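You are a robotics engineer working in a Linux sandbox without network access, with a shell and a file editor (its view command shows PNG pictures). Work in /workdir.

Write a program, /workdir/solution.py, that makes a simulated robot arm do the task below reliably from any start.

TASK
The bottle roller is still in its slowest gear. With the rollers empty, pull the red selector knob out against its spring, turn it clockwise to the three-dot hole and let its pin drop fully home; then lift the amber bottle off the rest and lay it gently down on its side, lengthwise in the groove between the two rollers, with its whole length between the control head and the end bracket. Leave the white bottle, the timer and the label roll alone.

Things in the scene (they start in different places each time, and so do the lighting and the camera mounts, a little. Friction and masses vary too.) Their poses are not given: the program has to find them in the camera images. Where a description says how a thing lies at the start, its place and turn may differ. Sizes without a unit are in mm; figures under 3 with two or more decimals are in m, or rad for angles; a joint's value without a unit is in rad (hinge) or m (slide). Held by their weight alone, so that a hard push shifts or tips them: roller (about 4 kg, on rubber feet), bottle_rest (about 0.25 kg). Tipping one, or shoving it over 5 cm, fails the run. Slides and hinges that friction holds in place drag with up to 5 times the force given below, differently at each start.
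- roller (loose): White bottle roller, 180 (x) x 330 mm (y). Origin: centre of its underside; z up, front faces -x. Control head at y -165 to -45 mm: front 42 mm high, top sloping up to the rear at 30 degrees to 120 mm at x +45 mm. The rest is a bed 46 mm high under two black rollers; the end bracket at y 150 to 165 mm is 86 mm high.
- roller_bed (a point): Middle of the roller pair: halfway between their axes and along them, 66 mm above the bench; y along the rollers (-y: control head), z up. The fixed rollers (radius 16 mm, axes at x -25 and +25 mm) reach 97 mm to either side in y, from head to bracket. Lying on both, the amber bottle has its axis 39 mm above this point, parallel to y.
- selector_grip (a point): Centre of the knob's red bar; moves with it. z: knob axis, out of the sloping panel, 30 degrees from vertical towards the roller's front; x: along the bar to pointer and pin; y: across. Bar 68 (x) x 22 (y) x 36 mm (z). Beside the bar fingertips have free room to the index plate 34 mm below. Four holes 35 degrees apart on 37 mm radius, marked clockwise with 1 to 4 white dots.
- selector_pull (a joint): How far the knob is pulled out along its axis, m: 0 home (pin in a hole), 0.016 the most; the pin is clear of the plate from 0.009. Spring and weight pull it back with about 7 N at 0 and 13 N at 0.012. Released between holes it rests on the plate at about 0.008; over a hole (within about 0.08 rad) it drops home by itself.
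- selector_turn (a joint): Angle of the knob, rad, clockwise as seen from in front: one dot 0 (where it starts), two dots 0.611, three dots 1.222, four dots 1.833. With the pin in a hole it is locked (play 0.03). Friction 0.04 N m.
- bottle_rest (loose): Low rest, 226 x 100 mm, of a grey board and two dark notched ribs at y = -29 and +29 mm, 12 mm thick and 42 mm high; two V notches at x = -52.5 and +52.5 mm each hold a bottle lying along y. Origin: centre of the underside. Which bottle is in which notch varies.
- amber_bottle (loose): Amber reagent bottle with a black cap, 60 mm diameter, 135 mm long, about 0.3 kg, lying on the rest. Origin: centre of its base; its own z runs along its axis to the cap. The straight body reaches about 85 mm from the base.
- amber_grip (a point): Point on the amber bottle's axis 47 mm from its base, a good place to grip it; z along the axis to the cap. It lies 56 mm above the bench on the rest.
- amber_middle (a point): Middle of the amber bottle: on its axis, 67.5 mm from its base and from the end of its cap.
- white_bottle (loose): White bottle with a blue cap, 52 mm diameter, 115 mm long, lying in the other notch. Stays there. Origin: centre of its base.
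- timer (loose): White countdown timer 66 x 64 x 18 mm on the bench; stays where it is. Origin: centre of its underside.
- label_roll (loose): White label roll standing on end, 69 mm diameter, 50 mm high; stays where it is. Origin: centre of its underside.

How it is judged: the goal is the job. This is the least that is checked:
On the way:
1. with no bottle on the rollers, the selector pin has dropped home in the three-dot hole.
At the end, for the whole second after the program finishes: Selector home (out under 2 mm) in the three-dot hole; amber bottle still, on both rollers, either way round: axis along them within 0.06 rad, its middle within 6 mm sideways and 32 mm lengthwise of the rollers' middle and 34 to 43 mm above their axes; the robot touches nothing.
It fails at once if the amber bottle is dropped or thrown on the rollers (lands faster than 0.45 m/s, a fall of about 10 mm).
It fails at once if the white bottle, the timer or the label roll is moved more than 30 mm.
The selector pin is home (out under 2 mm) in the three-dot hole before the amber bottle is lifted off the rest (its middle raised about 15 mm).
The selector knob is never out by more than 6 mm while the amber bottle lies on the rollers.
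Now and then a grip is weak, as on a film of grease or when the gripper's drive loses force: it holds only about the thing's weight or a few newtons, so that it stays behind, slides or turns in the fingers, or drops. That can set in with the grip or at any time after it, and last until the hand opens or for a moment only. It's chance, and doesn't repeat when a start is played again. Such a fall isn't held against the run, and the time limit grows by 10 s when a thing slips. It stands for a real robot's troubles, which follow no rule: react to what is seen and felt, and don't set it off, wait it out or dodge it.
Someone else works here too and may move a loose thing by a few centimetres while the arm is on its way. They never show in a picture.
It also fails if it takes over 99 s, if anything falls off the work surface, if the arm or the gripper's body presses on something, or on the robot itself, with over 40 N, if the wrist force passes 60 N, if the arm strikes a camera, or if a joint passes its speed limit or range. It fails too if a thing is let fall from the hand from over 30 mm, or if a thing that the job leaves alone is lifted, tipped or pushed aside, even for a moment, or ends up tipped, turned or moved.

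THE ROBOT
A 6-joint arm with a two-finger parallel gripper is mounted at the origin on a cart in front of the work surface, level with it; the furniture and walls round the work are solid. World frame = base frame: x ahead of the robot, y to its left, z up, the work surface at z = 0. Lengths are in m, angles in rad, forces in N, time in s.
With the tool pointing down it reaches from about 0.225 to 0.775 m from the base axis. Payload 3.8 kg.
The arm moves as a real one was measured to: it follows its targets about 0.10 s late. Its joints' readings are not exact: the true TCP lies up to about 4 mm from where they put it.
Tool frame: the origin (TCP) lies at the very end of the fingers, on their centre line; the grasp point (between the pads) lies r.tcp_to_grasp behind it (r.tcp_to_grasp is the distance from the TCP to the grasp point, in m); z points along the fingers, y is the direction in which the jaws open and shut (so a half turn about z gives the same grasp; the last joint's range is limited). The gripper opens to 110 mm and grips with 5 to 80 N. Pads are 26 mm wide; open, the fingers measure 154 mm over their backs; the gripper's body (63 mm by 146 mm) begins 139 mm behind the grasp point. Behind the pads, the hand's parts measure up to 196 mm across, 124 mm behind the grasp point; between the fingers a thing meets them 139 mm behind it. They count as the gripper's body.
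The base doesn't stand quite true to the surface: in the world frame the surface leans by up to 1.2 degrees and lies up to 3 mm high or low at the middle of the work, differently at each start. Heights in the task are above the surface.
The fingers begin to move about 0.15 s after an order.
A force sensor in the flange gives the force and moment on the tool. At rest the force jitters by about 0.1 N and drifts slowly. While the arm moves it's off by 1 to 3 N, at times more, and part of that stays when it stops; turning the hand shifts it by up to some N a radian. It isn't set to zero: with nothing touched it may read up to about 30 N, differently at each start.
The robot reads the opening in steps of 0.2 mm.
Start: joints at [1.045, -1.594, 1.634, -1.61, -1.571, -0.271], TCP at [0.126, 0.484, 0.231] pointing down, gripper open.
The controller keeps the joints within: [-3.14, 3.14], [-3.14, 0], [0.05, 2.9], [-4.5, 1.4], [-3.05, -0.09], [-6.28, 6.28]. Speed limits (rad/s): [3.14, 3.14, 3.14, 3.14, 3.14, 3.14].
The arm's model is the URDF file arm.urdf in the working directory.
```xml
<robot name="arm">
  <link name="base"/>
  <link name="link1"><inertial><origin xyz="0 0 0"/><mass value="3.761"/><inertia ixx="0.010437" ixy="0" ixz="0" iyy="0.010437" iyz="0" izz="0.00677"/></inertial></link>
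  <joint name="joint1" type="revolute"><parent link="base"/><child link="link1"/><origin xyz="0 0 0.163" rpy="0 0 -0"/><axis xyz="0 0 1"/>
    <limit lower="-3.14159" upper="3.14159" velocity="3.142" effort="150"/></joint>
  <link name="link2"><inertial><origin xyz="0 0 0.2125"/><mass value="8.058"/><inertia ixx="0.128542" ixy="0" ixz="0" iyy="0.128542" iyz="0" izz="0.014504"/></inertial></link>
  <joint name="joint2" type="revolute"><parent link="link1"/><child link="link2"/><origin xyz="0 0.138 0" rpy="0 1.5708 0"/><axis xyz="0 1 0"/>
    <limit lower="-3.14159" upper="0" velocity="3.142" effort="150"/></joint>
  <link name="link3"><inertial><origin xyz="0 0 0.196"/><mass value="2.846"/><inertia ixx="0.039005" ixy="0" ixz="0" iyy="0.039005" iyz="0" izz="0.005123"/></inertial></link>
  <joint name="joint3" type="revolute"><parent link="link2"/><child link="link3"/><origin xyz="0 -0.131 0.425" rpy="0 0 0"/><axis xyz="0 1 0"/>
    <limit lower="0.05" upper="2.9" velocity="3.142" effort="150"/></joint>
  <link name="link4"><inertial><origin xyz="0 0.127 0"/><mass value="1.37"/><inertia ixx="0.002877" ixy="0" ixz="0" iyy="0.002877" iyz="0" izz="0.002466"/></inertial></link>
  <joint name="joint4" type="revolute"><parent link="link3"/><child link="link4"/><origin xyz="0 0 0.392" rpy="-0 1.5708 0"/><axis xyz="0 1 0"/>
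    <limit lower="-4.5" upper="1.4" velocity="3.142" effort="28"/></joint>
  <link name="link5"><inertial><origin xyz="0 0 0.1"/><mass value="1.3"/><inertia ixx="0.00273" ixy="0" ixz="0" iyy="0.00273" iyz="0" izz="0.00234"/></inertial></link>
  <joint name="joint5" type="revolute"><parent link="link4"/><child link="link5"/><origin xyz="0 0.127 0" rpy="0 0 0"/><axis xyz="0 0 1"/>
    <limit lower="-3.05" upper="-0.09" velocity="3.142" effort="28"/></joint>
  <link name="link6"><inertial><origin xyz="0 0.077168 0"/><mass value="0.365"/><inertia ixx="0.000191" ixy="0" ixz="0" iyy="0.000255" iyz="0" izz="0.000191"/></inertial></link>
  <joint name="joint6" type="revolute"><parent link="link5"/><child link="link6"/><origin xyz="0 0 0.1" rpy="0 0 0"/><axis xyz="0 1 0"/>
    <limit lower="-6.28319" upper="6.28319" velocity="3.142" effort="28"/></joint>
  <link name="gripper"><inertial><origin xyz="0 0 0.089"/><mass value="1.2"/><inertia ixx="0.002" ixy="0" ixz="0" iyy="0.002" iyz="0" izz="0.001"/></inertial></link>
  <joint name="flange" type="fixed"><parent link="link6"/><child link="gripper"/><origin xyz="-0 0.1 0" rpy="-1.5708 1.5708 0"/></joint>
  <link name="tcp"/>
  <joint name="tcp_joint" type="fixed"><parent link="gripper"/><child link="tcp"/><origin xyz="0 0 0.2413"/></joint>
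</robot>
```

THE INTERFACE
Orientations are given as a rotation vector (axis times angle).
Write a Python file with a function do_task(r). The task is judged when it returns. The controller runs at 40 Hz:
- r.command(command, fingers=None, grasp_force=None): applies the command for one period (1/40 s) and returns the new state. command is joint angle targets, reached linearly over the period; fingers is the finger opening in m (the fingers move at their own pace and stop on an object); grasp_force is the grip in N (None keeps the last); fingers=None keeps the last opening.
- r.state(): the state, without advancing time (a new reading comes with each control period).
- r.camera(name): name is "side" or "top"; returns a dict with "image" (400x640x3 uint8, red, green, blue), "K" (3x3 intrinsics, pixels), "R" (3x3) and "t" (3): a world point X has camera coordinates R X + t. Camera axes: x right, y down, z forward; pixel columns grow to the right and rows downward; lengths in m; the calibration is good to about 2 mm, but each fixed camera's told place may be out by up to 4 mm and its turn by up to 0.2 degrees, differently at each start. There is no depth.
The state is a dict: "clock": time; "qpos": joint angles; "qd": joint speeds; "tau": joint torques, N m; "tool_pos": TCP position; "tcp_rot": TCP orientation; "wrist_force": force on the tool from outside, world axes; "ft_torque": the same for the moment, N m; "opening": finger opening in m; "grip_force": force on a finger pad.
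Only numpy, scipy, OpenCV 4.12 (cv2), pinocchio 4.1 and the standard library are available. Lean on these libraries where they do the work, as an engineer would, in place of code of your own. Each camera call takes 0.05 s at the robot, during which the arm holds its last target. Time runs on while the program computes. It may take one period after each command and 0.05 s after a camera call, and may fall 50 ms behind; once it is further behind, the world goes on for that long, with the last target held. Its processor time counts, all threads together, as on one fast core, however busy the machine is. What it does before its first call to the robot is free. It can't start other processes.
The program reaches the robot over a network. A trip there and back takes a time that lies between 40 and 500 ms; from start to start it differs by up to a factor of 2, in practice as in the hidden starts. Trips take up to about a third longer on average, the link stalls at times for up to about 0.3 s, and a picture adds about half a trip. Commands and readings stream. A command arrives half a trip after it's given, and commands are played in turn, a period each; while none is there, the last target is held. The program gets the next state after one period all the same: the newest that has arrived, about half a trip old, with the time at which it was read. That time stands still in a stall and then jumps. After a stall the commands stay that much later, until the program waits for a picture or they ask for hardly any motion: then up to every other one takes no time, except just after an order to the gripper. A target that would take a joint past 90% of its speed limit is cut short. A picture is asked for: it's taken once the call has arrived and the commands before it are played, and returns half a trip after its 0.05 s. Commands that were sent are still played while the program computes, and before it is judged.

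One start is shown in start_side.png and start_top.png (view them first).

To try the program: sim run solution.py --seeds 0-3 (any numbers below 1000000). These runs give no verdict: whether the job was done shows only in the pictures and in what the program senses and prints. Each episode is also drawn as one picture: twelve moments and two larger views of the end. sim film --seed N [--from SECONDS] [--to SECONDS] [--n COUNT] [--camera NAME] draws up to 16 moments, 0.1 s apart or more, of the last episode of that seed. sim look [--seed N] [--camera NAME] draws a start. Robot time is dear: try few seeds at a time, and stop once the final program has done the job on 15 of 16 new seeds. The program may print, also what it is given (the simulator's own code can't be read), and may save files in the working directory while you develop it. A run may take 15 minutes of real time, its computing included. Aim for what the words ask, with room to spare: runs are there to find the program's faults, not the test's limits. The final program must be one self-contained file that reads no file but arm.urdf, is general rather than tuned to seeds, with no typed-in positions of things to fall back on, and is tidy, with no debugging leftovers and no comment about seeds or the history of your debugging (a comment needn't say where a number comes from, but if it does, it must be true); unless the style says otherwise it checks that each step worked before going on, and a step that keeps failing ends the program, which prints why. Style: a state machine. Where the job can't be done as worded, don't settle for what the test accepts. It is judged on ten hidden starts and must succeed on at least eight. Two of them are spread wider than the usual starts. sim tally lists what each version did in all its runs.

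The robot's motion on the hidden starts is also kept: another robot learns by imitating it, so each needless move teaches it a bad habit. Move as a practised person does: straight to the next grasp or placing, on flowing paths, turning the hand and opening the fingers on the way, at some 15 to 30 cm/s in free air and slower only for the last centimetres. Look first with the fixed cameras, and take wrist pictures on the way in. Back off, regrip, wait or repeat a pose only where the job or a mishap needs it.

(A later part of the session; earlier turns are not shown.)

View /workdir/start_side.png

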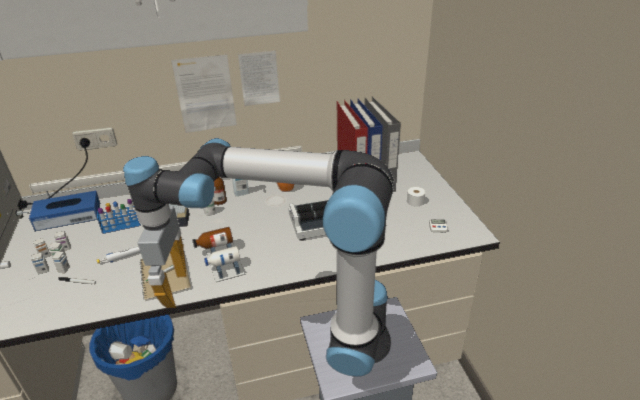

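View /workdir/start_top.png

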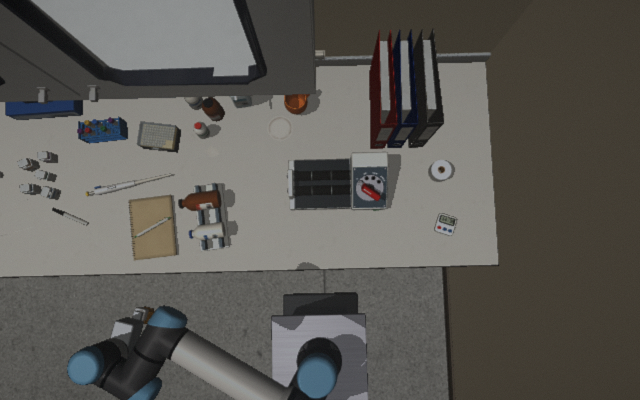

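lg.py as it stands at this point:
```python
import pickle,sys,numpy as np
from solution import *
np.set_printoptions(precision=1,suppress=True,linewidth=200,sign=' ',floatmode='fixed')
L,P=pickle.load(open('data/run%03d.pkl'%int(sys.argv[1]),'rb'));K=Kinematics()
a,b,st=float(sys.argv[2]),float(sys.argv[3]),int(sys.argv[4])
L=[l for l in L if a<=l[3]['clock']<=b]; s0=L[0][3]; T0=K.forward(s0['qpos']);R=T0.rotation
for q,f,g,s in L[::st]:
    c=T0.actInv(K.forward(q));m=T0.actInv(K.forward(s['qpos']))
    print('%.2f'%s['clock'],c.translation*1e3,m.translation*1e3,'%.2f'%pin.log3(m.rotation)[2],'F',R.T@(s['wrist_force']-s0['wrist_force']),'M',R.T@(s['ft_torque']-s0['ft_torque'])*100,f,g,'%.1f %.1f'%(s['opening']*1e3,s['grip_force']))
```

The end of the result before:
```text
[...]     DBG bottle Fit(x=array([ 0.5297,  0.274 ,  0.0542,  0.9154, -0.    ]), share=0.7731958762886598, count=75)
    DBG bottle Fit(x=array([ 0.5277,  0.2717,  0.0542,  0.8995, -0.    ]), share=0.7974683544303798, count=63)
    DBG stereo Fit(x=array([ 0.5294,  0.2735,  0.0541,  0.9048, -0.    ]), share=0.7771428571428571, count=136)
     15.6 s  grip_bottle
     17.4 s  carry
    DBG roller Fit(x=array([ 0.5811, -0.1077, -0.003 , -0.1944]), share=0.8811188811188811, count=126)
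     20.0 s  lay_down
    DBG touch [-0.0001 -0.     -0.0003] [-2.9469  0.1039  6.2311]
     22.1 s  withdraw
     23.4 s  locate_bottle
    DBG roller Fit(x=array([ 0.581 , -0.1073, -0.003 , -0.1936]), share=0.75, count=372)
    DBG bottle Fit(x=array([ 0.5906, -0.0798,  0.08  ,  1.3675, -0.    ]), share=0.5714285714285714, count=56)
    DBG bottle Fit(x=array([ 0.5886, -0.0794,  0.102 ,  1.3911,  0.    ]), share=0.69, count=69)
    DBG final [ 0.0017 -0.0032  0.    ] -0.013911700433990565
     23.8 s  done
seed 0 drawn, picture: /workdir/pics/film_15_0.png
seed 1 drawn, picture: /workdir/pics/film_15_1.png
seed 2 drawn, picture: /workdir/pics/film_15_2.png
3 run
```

```bash
cd /workdir; sed -i "s/run%03d.pkl'%int/run%03d.pkl'%int/" lg.py; echo seed0 slip; python3 lg.py 85857 13.4 15 2; echo laydown; python3 lg.py 85857 20.2 22.6 4; echo seed2; python3 lg.py 77462 4.4 8 4; echo seed 1;python3 lg.py 23752 13.3 14 1; echo seed 2;python3 lg.py 77462 16.8 17.5 1
```

```text
seed0 slip
13.42 [-0.1 -0.1 11.0] [ 0.0  0.0 -0.0] -0.00 F [ 0.0  0.0  0.0] M [ 0.0  0.0  0.0] 0.084 None 83.9 0.0
13.47 [-0.1 -0.1 11.0] [-0.0 -0.0  3.3] -0.00 F [ 0.8  0.3 -0.2] M [ 1.8  3.0 -0.9] 0.072 30.0 83.9 0.0
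13.51 [-0.1 -0.1 11.0] [-0.0 -0.0  5.8] -0.00 F [ 0.3 -0.2 -0.1] M [ 4.6  0.2 -0.3] 0.06909090909090909 30.0 83.9 0.0
13.57 [-0.1 -0.1 11.0] [-0.0 -0.1  8.6] -0.00 F [ 1.0 -0.2  0.5] M [ 3.6  2.9  1.2] 0.06618181818181817 30.0 83.9 0.0
13.62 [-0.1 -0.1 11.0] [  0.0   0.0  10.1] 0.00 F [ 1.0 -0.6  0.8] M [ 3.8  3.3 -0.2] 0.06327272727272727 30.0 83.9 0.0
13.66 [-0.1 -0.1 11.0] [  0.0   0.0  10.7] 0.00 F [ 1.6 -0.9  0.4] M [ 5.3  4.3 -0.4] 0.060363636363636355 30.0 83.9 0.0
13.72 [-0.1 -0.1 11.0] [-0.0 -0.0 11.0] -0.00 F [ 1.3 -0.7  0.3] M [ 3.6  3.2 -0.5] 0.057454545454545446 30.0 83.9 0.0
13.76 [-0.1 -0.1 11.0] [-0.0 -0.1 11.0] -0.00 F [ 1.2 -0.9  0.2] M [ 6.2  2.1 -0.2] 0.0 30.0 82.3 0.0
13.82 [-0.1 -0.1 11.0] [-0.1 -0.1 11.0] -0.00 F [ 1.2 -1.2  0.1] M [ 4.9  2.9 -1.8] 0.0 30.0 73.7 0.0
13.85 [-0.1 -0.1 11.0] [-0.1 -0.1 11.0] -0.00 F [ 1.1 -0.9  0.1] M [ 5.2  3.3  0.4] 0.0 30.0 70.3 0.0
13.91 [-0.1 -0.1 11.0] [-0.1 -0.1 11.0] -0.00 F [ 1.2 -0.7 -0.4] M [-6.8  5.3 -1.1] 0.0 30.0 66.2 0.3
13.96 [-0.1 -0.1 11.0] [-0.1  0.2 11.1] -0.00 F [ 1.3  2.0 -0.5] M [-57.4  -0.0  -0.6] 0.0 30.0 63.0 0.8
14.01 [-0.1 -0.1 11.0] [-0.1  0.2 11.1] -0.00 F [ 1.1  2.0 -0.4] M [-69.6   1.9  -2.4] 0.0 30.0 60.1 1.0
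14.07 [-0.1 -0.1 11.0] [-0.1  0.1 11.1] -0.00 F [ 0.7  1.1 -0.2] M [-39.3  -0.9  -3.0] 0.0 30.0 56.9 30.0
14.11 [-0.1 -0.1 10.3] [-0.1  0.1 11.1] -0.00 F [ 0.8  1.1 -0.3] M [-41.0  -0.5  -1.0] 0.0 30.0 56.9 30.0
14.17 [-0.0 -0.1  8.2] [-0.1  0.1 11.1] -0.00 F [ 0.7  1.1 -0.3] M [-41.6  -3.4  -0.4] 0.0 30.0 56.9 30.0
14.22 [ 0.1 -0.2  4.2] [-0.1  0.1 11.1] -0.00 F [ 1.0  0.8 -0.2] M [-32.3  -0.7  -2.2] 0.0 30.0 56.5 23.1
14.25 [ 0.4 -0.3 -1.7] [-0.1  0.1 11.1] -0.00 F [ 0.8  0.9 -0.3] M [-30.8  -1.7  -2.2] 0.0 30.0 57.1 15.2
14.31 [ 1.3 -0.7 -9.7] [-0.0  0.1 10.9] -0.00 F [ 0.7  0.3  1.6] M [-12.4  -6.0  -2.4] 0.0 30.0 57.3 13.5
14.37 [  3.1  -1.5 -19.5] [ 0.1  0.2  9.7] -0.00 F [ 0.8 -0.2  2.3] M [ 2.4 -0.6 -2.0] 0.0 30.0 57.3 13.3
14.42 [  6.4  -3.1 -30.9] [ 0.2  0.2  7.1] -0.00 F [ 0.7 -0.8  2.8] M [ 2.5  0.6 -2.0] 0.0 30.0 57.3 13.3
14.47 [ 11.8  -5.6 -42.8] [ 0.5  0.1  2.7] -0.00 F [ 0.6 -0.3  2.6] M [-15.7  -2.0  -2.3] 0.0 30.0 57.3 13.3
14.52 [ 19.4  -9.2 -53.8] [ 1.0 -0.0 -3.5] -0.00 F [-0.2  1.4  2.9] M [-55.6  -8.0  -1.0] 0.0 30.0 57.3 13.3
14.56 [ 29.0 -13.7 -63.0] [  1.9  -0.4 -10.2] -0.00 F [ 0.5  1.1  1.8] M [-54.4  -7.6  -0.4] 0.0 30.0 55.9 13.0
14.61 [ 39.9 -18.9 -70.1] [  3.4  -1.4 -19.7] -0.00 F [ -0.7   3.7 -10.5] M [-159.7  -37.5   -1.6] 0.0 30.0 47.3 14.0
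14.67 [ 49.1 -23.2 -74.1] [  6.7  -3.6 -32.6] -0.00 F [-1.6  2.6 -8.4] M [-95.0 -37.6  -3.5] 0.0 30.0 19.7 3.9
14.72 [ 55.2 -26.1 -76.2] [ 12.6  -6.3 -43.3] -0.00 F [-0.0  0.2  0.5] M [ -9.8 -19.5  -2.1] 0.0 30.0 6.9 0.0
14.76 [ 57.8 -27.3 -77.0] [ 18.9  -9.2 -51.8] -0.00 F [-0.6  0.3 -0.3] M [ -6.5 -17.7  -1.6] 0.0 30.0 2.8 0.0
14.81 [ 57.8 -27.3 -77.0] [ 27.9 -13.6 -61.0] -0.00 F [-1.0 -0.1 -2.3] M [-4.3 -8.3 -1.5] 0.084 None 1.0 0.0
14.87 [ 57.8 -27.3 -77.0] [ 39.3 -19.1 -69.1] -0.00 F [ 2.2 -0.5  0.0] M [11.4 17.7 -0.3] 0.084 None 0.4 0.0
14.92 [ 57.8 -27.3 -77.0] [ 47.7 -23.1 -73.4] -0.00 F [ 3.0 -1.4  0.1] M [16.9 29.4 -0.1] 0.084 None 0.4 0.0
14.95 [ 57.8 -27.3 -77.0] [ 51.9 -25.0 -75.1] -0.00 F [ 2.6 -0.7 -0.5] M [ 16.7  32.3   0.7] 0.084 None 0.4 0.0
laydown
20.27 [ 0.0 -0.3 -0.3] [-0.0  0.0  0.0] -0.00 F [ 0.0  0.0  0.0] M [ 0.0  0.0  0.0] 0.0 12.0 56.1 30.0
20.38 [-0.0 -0.4  1.6] [-0.0 -0.0 -0.0] -0.00 F [ 0.2 -0.0 -0.2] M [ 0.4 -0.4  0.8] 0.0 12.0 56.1 30.0
20.48 [-0.1 -0.5  4.4] [-0.0 -0.0 -0.0] -0.00 F [ 0.2 -0.2 -0.2] M [-1.3  0.3  0.3] 0.0 12.0 57.3 12.0
20.57 [-0.1 -0.6  6.9] [-0.0 -0.2  0.8] -0.00 F [ 0.1 -0.3 -0.7] M [-0.1  0.7  0.7] 0.0 12.0 57.3 12.0
20.68 [-0.1 -0.6  9.4] [-0.1 -0.3  3.4] -0.00 F [ 0.4 -0.5  0.2] M [-0.9 -0.4  0.6] 0.0 12.0 57.3 12.0
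20.77 [-0.1 -0.6 11.8] [-0.1 -0.3  5.6] -0.00 F [ 0.0  0.5 -0.5] M [-0.8 -2.1 -0.6] 0.0 12.0 57.3 12.0
20.88 [-0.1 -0.6 12.6] [-0.1 -0.4  8.3] -0.00 F [ 0.6 -0.1 -0.3] M [-2.2  0.8 -0.0] 0.0 12.0 57.3 12.0
20.98 [-0.1 -0.6 13.0] [-0.1 -0.4 11.0] -0.00 F [ 0.7  0.2 -0.4] M [-0.3  0.9  0.7] 0.0 12.0 57.3 12.0
21.08 [-0.1 -0.6 13.8] [-0.1 -0.3 12.6] -0.00 F [ 0.6 -0.1 -0.0] M [-0.8 -1.2  1.1] 0.0 12.0 57.3 12.0
21.18 [-0.1 -0.6 14.6] [-0.1 -0.4 13.2] -0.00 F [ 0.1  0.3 -0.7] M [-0.2  0.7  0.3] 0.0 12.0 57.3 12.0
21.28 [-0.1 -0.6 15.4] [-0.1 -0.4 13.9] -0.00 F [-0.5  0.3 -0.7] M [ 0.1 -1.9 -0.4] 0.0 12.0 57.3 12.0
21.38 [-0.1 -0.6 16.2] [-0.1 -0.4 14.7] -0.00 F [-0.0  0.3 -0.6] M [-0.0 -1.0  0.1] 0.0 12.0 57.3 12.0
21.48 [-0.1 -0.6 17.0] [-0.1 -0.4 15.5] -0.00 F [-0.3  0.2 -0.3] M [-1.2 -2.8 -1.2] 0.0 12.0 57.3 12.0
21.58 [-0.1 -0.6 17.8] [-0.1 -0.4 16.2] -0.00 F [-0.1  0.2 -0.0] M [-4.0  0.3 -0.6] 0.0 12.0 57.3 12.0
21.67 [-0.1 -0.6 18.6] [-0.1 -0.4 16.9] -0.00 F [ 0.1  0.6 -1.0] M [-27.2   5.8  -2.6] 0.0 12.0 57.3 12.0
21.78 [-0.1 -0.6 19.4] [-0.0 -0.5 17.4] -0.00 F [ 0.0  3.8 -9.0] M [-132.6    7.8   -3.8] 0.0 12.0 57.5 12.0
21.88 [-0.1 -0.6 18.4] [ 0.0 -0.5 17.8] -0.00 F [  0.2   7.2 -15.7] M [-230.4    5.1   -2.5] 0.05975107692307692 12.0 57.5 12.0
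21.98 [-0.1 -0.6 18.4] [ 0.0 -0.5 18.2] -0.00 F [  0.2   9.5 -17.1] M [-292.1    4.4   -2.0] 0.06420523076923076 12.0 57.5 12.0
22.08 [-0.1 -0.6 18.4] [ 0.0 -0.4 18.0] -0.00 F [  0.4   7.4 -13.1] M [-233.0    9.3   -3.5] 0.06865938461538461 12.0 57.5 12.0
22.15 [-0.1 -0.6 18.3] [ 0.0 -0.4 18.0] -0.00 F [  0.2   6.6 -11.8] M [-196.9    8.9   -2.8] 0.084 None 57.9 8.2
22.15 [-0.1 -0.6 14.7] [ 0.0 -0.4 18.0] -0.00 F [  0.2   6.6 -11.8] M [-196.9    8.9   -2.8] 0.084 None 57.9 8.2
22.38 [ 0.1  0.3  3.5] [-0.1 -0.6 18.4] -0.00 F [-0.2  0.1 -3.5] M [-0.1 -4.1 -0.2] 0.084 None 67.0 0.0
22.48 [  1.0   4.8 -15.2] [-0.1 -0.6 18.4] -0.00 F [-0.4 -0.2 -3.5] M [-0.5 -4.0  0.2] 0.084 None 69.3 0.0
22.58 [  3.4  17.2 -37.8] [-0.1 -0.6 18.1] -0.00 F [-0.1  0.2 -2.9] M [-0.6 -1.2  0.2] 0.084 None 69.9 0.0
seed2
4.52 [ 0.0  0.0  0.1] [-0.0  0.0  0.0] -0.00 F [ 0.0  0.0  0.0] M [ 0.0  0.0  0.0] 0.052 None 52.0 0.0
4.62 [ 0.4  0.5  3.1] [-0.0 -0.0 -0.0] -0.00 F [-0.3 -0.0 -0.0] M [ 1.3 -0.0  1.6] 0.052 None 52.0 0.0
4.72 [  1.5   1.6  13.4] [-0.0 -0.0 -0.0] -0.00 F [-0.2 -0.0 -0.0] M [-0.0 -0.4 -0.1] 0.052 None 52.0 0.0
4.82 [  2.5   2.6  28.0] [-0.0  0.0  0.1] -0.00 F [-0.5  0.1 -0.2] M [-0.0 -0.1  0.0] 0.052 None 52.0 0.0
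4.92 [  3.0   3.1  42.6] [ 0.3  0.1  2.5] -0.00 F [ 0.8 -0.0 -0.9] M [ 1.8 -2.8 -1.2] 0.052 None 52.0 0.0
5.00 [  3.2   3.4  54.6] [ 1.0  0.9  8.8] -0.00 F [ 1.7  1.8  1.2] M [-3.0  5.9 -2.4] 0.052 None 52.0 0.0
5.12 [  3.3   3.4  62.6] [  2.1   1.9  22.2] -0.00 F [ 1.9  0.4  0.0] M [ 0.2  0.5 -3.0] 0.052 None 52.0 0.0
5.22 [  3.4   3.5  68.7] [  2.8   2.7  36.6] 0.00 F [ 1.8  0.5  0.8] M [-0.2  0.5 -1.9] 0.052 None 52.0 0.0
5.28 [  3.4   3.5  72.4] [  3.1   3.1  45.7] 0.00 F [ 0.9  0.5  0.2] M [-0.1  0.5 -3.2] 0.052 None 52.0 0.0
5.41 [  3.4   3.5  72.7] [  3.3   3.5  58.7] 0.00 F [ 0.6  1.1 -0.4] M [ 1.6  0.1 -1.2] 0.0 35.0 52.0 0.0
5.51 [  3.4   3.5  72.7] [  3.4   3.5  65.7] 0.00 F [ 1.8  0.9 -0.5] M [ 4.0 -1.0 -2.8] 0.0 35.0 52.0 0.0
5.62 [  3.4   3.5  72.7] [  3.4   3.6  71.0] 0.00 F [ 1.0 -0.0 -0.1] M [ 9.4 -1.5 -1.8] 0.0 35.0 52.0 0.1
5.71 [  3.4   3.5  72.7] [  3.4   3.5  72.4] 0.00 F [ 0.8 -0.6 -0.3] M [ 7.3 -0.0 -1.0] 0.0 35.0 52.0 0.1
5.82 [  3.4   3.5  72.7] [  3.3   2.5  72.3] -0.00 F [  1.7 -18.4   3.1] M [ 632.2   20.7    3.3] 0.0 35.0 42.9 9.7
5.92 [  3.4   3.2  72.7] [ 3.1 -2.2 70.2] -0.00 F [  2.5 -21.7 -18.3] M [ 774.3   48.7   14.1] 0.0 35.0 20.1 35.0
5.99 [  3.4   2.7  71.8] [ 3.1 -2.0 70.2] -0.00 F [  2.0 -23.1 -15.6] M [ 824.1   41.0   12.5] 0.0 35.0 20.1 35.0
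6.12 [  3.5   2.3  69.5] [ 3.1 -2.0 70.1] -0.00 F [  2.1 -23.1 -14.8] M [ 829.0   39.2   14.7] 0.0 35.0 20.1 35.0
6.20 [  3.5   1.9  66.4] [ 3.1 -2.1 70.1] -0.00 F [  1.7 -22.4 -15.5] M [ 796.2   40.2   13.9] 0.0 35.0 20.1 35.0
6.32 [  3.5   1.5  63.4] [ 3.2 -2.1 69.8] -0.00 F [  1.2 -24.2  -3.5] M [ 825.4   11.9   13.0] 0.0 35.0 20.1 35.0
6.42 [  3.5   1.1  61.1] [ 3.3 -1.2 68.8] -0.00 F [  0.1 -19.5   7.6] M [666.1 -17.9  10.9] 0.0 35.0 20.1 34.9
6.52 [  3.5   0.8  60.2] [ 3.4 -0.3 66.8] -0.00 F [  1.2 -16.0   8.0] M [542.5 -17.4   8.0] 0.0 35.0 20.1 34.9
6.62 [  3.5   0.6  60.2] [ 3.5 -0.4 63.9] -0.00 F [  0.7 -14.6   9.7] M [503.1 -23.7   8.2] 0.0 35.0 20.1 34.9
6.72 [  3.5   0.3  60.2] [ 3.5 -0.5 61.4] -0.00 F [ -0.6 -13.8  11.8] M [468.1 -30.1   7.7] 0.0 35.0 20.1 34.9
6.82 [  3.5   0.1  60.2] [ 3.5 -0.7 60.1] -0.00 F [ -1.0 -13.4  11.6] M [435.4 -31.1   7.6] 0.0 35.0 19.9 34.9
6.91 [ 3.5 -0.1 60.2] [ 3.5 -0.7 59.8] -0.00 F [ -0.7 -12.5  11.7] M [416.4 -36.2   8.8] 0.0 35.0 19.9 34.9
7.01 [ 3.5 -0.3 60.2] [ 3.5 -0.9 59.8] 0.00 F [ -0.8 -12.3  11.6] M [399.6 -42.4   3.2] 0.0 35.0 19.9 34.9
7.12 [ 3.5 -0.4 60.2] [ 3.4 -0.9 59.9] 0.02 F [ -0.7 -10.8  11.3] M [361.3 -43.4  -4.2] 0.0 35.0 19.9 34.9
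7.21 [ 3.5 -0.6 60.2] [ 3.4 -1.0 59.9] 0.05 F [-0.4 -9.3 10.7] M [326.2 -44.1  -6.0] 0.0 35.0 19.9 34.9
7.32 [ 3.5 -0.7 60.2] [ 3.4 -1.0 60.0] 0.11 F [ 1.0 -7.5 10.0] M [281.8 -34.9 -13.3] 0.0 35.0 19.9 34.9
7.40 [ 3.5 -0.8 60.2] [ 3.5 -1.0 60.0] 0.16 F [ 1.9 -4.0  2.3] M [152.4  17.0 -39.9] 0.0 35.0 19.9 35.0
7.52 [ 3.5 -0.8 60.2] [ 3.6 -1.0 60.0] 0.25 F [ 2.5 -0.7 -1.4] M [ 15.1  34.1 -37.5] 0.052 None 19.9 35.0
7.60 [ 3.5 -0.8 60.2] [ 3.6 -0.8 60.1] 0.32 F [ 2.5  0.9 -3.9] M [-44.1  36.0 -38.4] 0.052 None 19.9 35.0
7.71 [ 3.5 -0.8 60.2] [ 3.5 -0.6 60.2] 0.42 F [ 2.8  3.6 -3.5] M [-110.3   19.6  -39.6] 0.052 None 19.9 35.1
seed 1
13.31 [ 0.0 -0.1  7.0] [ 0.0  0.0 -0.0] -0.00 F [ 0.0  0.0  0.0] M [ 0.0  0.0  0.0] 0.06763636363636363 30.0 83.9 0.0
13.33 [ 0.0 -0.1  7.0] [ 0.0 -0.0  1.5] -0.00 F [ 0.4 -0.1  0.1] M [-2.1  0.2 -0.4] 0.06618181818181817 30.0 83.9 0.0
13.36 [ 0.0 -0.1  7.0] [ 0.0  0.0  2.9] 0.00 F [ 0.7  0.3 -0.1] M [-1.5 -0.5 -1.1] 0.06472727272727272 30.0 83.9 0.0
13.38 [ 0.0 -0.1  7.0] [ 0.0  0.0  4.0] 0.00 F [ 0.2  0.5  0.2] M [-2.3 -0.2  0.1] 0.06327272727272727 30.0 83.9 0.0
13.40 [ 0.0 -0.1  7.0] [ 0.0 -0.0  4.6] 0.00 F [ 1.0  0.7 -0.0] M [-2.9 -0.7 -1.2] 0.061818181818181814 30.0 83.9 0.0
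13.42 [ 0.0 -0.1  7.0] [ 0.0 -0.0  5.2] 0.00 F [ 0.6  0.8  0.1] M [-0.8  0.6 -0.5] 0.060363636363636355 30.0 83.9 0.0
13.46 [ 0.0 -0.1  7.0] [ 0.0  0.1  6.2] 0.00 F [ 0.2  0.2 -0.2] M [-3.1 -0.9 -0.7] 0.058909090909090904 30.0 83.9 0.0
13.47 [ 0.0 -0.1  7.0] [ 0.0  0.1  6.5] 0.00 F [ 0.0  0.6 -0.2] M [-1.6  0.6 -1.8] 0.057454545454545446 30.0 83.9 0.0
13.50 [ 0.0 -0.1  7.0] [ 0.0  0.1  6.7] 0.00 F [-0.1  0.5 -0.5] M [-2.1 -0.1 -1.4] 0.055999999999999994 30.0 83.9 0.0
13.53 [ 0.0 -0.1  7.0] [ 0.0  0.0  6.8] 0.00 F [ 0.0  0.1 -0.2] M [-0.3 -0.8 -0.7] 0.0 30.0 83.9 0.0
13.55 [ 0.0 -0.1  7.0] [ 0.0  0.0  6.9] 0.00 F [ 0.0  0.0 -0.4] M [-0.9 -2.0 -1.1] 0.0 30.0 83.9 0.0
13.57 [ 0.0 -0.1  7.0] [ 0.0 -0.0  6.9] -0.00 F [ 0.1  0.4 -0.5] M [-2.0 -1.0  0.2] 0.0 30.0 82.3 0.0
13.61 [ 0.0 -0.1  7.0] [ 0.0 -0.0  7.0] -0.00 F [ 0.2  0.0 -0.4] M [-1.6  0.1 -1.4] 0.0 30.0 76.6 0.0
13.63 [ 0.0 -0.1  7.0] [ 0.0 -0.1  7.0] -0.00 F [ 0.3  0.5 -0.3] M [-1.4 -0.2 -0.1] 0.0 30.0 73.7 0.0
13.66 [ 0.0 -0.1  7.0] [ 0.0 -0.1  7.0] -0.00 F [ 0.1  0.3 -0.5] M [-2.0 -0.5 -1.3] 0.0 30.0 71.1 0.0
13.68 [ 0.0 -0.1  7.0] [ 0.0 -0.1  7.0] -0.00 F [ 0.2  0.3 -0.6] M [-2.7 -1.4  0.8] 0.0 30.0 69.7 0.0
13.70 [ 0.0 -0.1  7.0] [ 0.0 -0.1  7.0] -0.00 F [ 0.1  0.3 -0.3] M [-2.3 -0.5 -0.4] 0.0 30.0 68.0 0.0
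13.73 [ 0.0 -0.1  7.0] [ 0.0 -0.1  7.0] -0.00 F [ 0.1  0.3 -0.5] M [-1.7 -0.0 -2.6] 0.0 30.0 66.0 0.0
13.75 [ 0.0 -0.1  7.0] [ 0.0 -0.1  7.0] -0.00 F [ 0.1  0.3 -0.6] M [-1.9 -0.2 -1.0] 0.0 30.0 64.8 0.0
13.78 [ 0.0 -0.1  7.0] [ 0.0 -0.1  7.0] -0.00 F [ 0.2  1.9 -0.9] M [-68.0   1.5  -1.3] 0.0 30.0 63.4 1.2
13.81 [ 0.0 -0.1  7.0] [-0.0  0.2  7.1] -0.00 F [ 0.6  3.2 -0.6] M [-100.4    1.4   -1.8] 0.0 30.0 61.5 1.4
13.82 [ 0.0 -0.1  7.0] [-0.0  0.2  7.1] -0.00 F [ 0.3  2.3 -0.5] M [-76.1  -0.8  -0.9] 0.0 30.0 61.1 1.0
13.84 [ 0.0 -0.1  7.0] [-0.0  0.2  7.1] -0.00 F [ 0.3  2.4 -0.5] M [-75.6  -1.0  -1.2] 0.0 30.0 59.7 1.1
13.88 [ 0.0 -0.1  7.0] [-0.0  0.2  7.1] -0.00 F [ 0.4  2.1 -0.6] M [-66.8   1.7  -0.5] 0.0 30.0 56.9 30.1
13.91 [ 0.0 -0.1  6.7] [-0.0  0.2  7.1] -0.00 F [ 0.3  2.1 -0.7] M [-67.8  -1.6  -1.6] 0.0 30.0 56.9 30.0
13.93 [ 0.0 -0.1  6.2] [-0.0  0.2  7.1] -0.00 F [ 0.0  2.2 -0.7] M [-66.4   0.6  -0.3] 0.0 30.0 56.9 30.0
13.95 [ 0.0 -0.1  5.4] [-0.0  0.2  7.1] -0.00 F [ 0.2  2.2 -0.7] M [-67.9   0.1  -1.0] 0.0 30.0 56.9 30.0
13.97 [ 0.0 -0.1  4.1] [-0.0  0.2  7.1] -0.00 F [ 0.5  1.9 -0.7] M [-65.9  -1.3  -0.7] 0.0 30.0 56.9 30.0
14.00 [ 0.0 -0.1  2.3] [-0.0  0.2  7.1] -0.00 F [ 0.2  2.0 -0.7] M [-68.4  -1.1  -0.3] 0.0 30.0 56.9 30.0
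seed 2
16.94 [-0.1 -0.1  0.1] [ 0.0  0.0 -0.0] -0.00 F [ 0.0  0.0  0.0] M [ 0.0  0.0  0.0] 0.0 30.0 83.9 0.0
16.98 [-0.1 -0.1  0.1] [-0.0 -0.0  0.1] -0.00 F [ 0.0 -0.3  0.3] M [ 0.4 -1.2  0.6] 0.0 30.0 83.9 0.0
17.01 [-0.1 -0.1  0.1] [-0.1 -0.0  0.1] -0.00 F [-0.2 -0.1  0.3] M [ 0.4 -3.3  1.2] 0.0 30.0 79.6 0.0
17.03 [-0.1 -0.1  0.1] [-0.1 -0.1  0.1] -0.00 F [ 0.0 -0.4  0.9] M [-0.6 -1.4 -1.5] 0.0 30.0 76.0 0.0
17.05 [-0.1 -0.1  0.1] [-0.1 -0.1  0.1] -0.00 F [ 0.1 -0.1  0.4] M [-1.4 -1.8 -2.2] 0.0 30.0 74.1 0.0
17.07 [-0.1 -0.1  0.1] [-0.1 -0.1  0.1] -0.00 F [ 0.0 -0.4  0.3] M [ 0.2 -1.2  0.2] 0.0 30.0 71.9 0.0
17.08 [-0.1 -0.1  0.1] [-0.1 -0.1  0.1] -0.00 F [-0.2  0.1  0.3] M [-1.1 -2.0 -0.0] 0.0 30.0 71.1 0.0
17.10 [-0.1 -0.1  0.1] [-0.1 -0.1  0.1] -0.00 F [-0.1 -0.1  0.4] M [-0.6 -1.6 -0.3] 0.0 30.0 70.1 0.0
17.16 [-0.1 -0.1  0.1] [-0.1 -0.1  0.1] -0.00 F [ 0.0 -0.1  0.4] M [ 0.0 -1.7  1.5] 0.0 30.0 68.4 0.0
17.18 [-0.1 -0.1  0.1] [-0.1 -0.1  0.1] -0.00 F [ 0.2  0.1  0.5] M [ 1.0 -2.0  0.0] 0.0 30.0 68.2 0.0
17.21 [-0.1 -0.1  0.1] [-0.1 -0.1  0.1] -0.00 F [ 0.0 -0.0  0.4] M [ 0.6 -0.0 -0.5] 0.0 30.0 68.0 0.0
17.23 [-0.1 -0.1  0.1] [-0.1 -0.1  0.1] -0.00 F [-0.2 -0.0  0.4] M [ 0.7 -1.3 -1.1] 0.0 30.0 67.4 0.0
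17.25 [-0.1 -0.1  0.1] [-0.1 -0.1  0.1] -0.00 F [-0.1 -0.1  0.5] M [ 0.3 -1.7 -1.5] 0.0 30.0 66.4 0.0
17.28 [-0.1 -0.1  0.1] [-0.1 -0.1  0.1] -0.00 F [ 0.2 -0.1  0.4] M [ 0.2 -1.0 -0.6] 0.0 30.0 65.0 0.0
17.31 [-0.1 -0.1  0.1] [-0.1 -0.1  0.1] -0.00 F [-0.1 -0.1  0.5] M [-0.3  0.9 -0.2] 0.0 30.0 63.6 0.0
17.33 [-0.1 -0.1  0.1] [-0.1 -0.1  0.1] -0.00 F [-0.1  0.4  0.5] M [-9.4 -1.9 -1.3] 0.0 30.0 62.3 0.2
17.36 [-0.1 -0.1  0.1] [-0.1  0.0  0.1] -0.00 F [-0.1  3.4 -0.2] M [-101.9   -1.7   -1.8] 0.0 30.0 60.9 1.5
17.38 [-0.1 -0.1  0.1] [-0.1  0.2  0.2] -0.00 F [-0.2  2.5  0.4] M [-71.0  -5.0  -1.0] 0.0 30.0 59.5 0.9
17.41 [-0.1 -0.1  0.1] [-0.1  0.2  0.2] -0.00 F [-0.4  1.3  0.5] M [-36.0  -7.3  -1.0] 0.0 30.0 58.1 6.8
17.43 [-0.1 -0.1  0.1] [-0.1  0.2  0.2] -0.00 F [ 0.1  1.6  0.4] M [-52.1  -3.1  -3.8] 0.0 30.0 56.9 30.0
17.45 [-0.1 -0.1 -0.1] [-0.1  0.2  0.2] -0.00 F [-0.1  1.5  0.5] M [-51.0  -2.4  -2.8] 0.0 30.0 56.9 30.0
17.48 [-0.1 -0.1 -0.6] [-0.1  0.2  0.2] -0.00 F [-0.1  1.3  0.7] M [-50.8  -3.8  -2.8] 0.0 30.0 56.9 30.0
```

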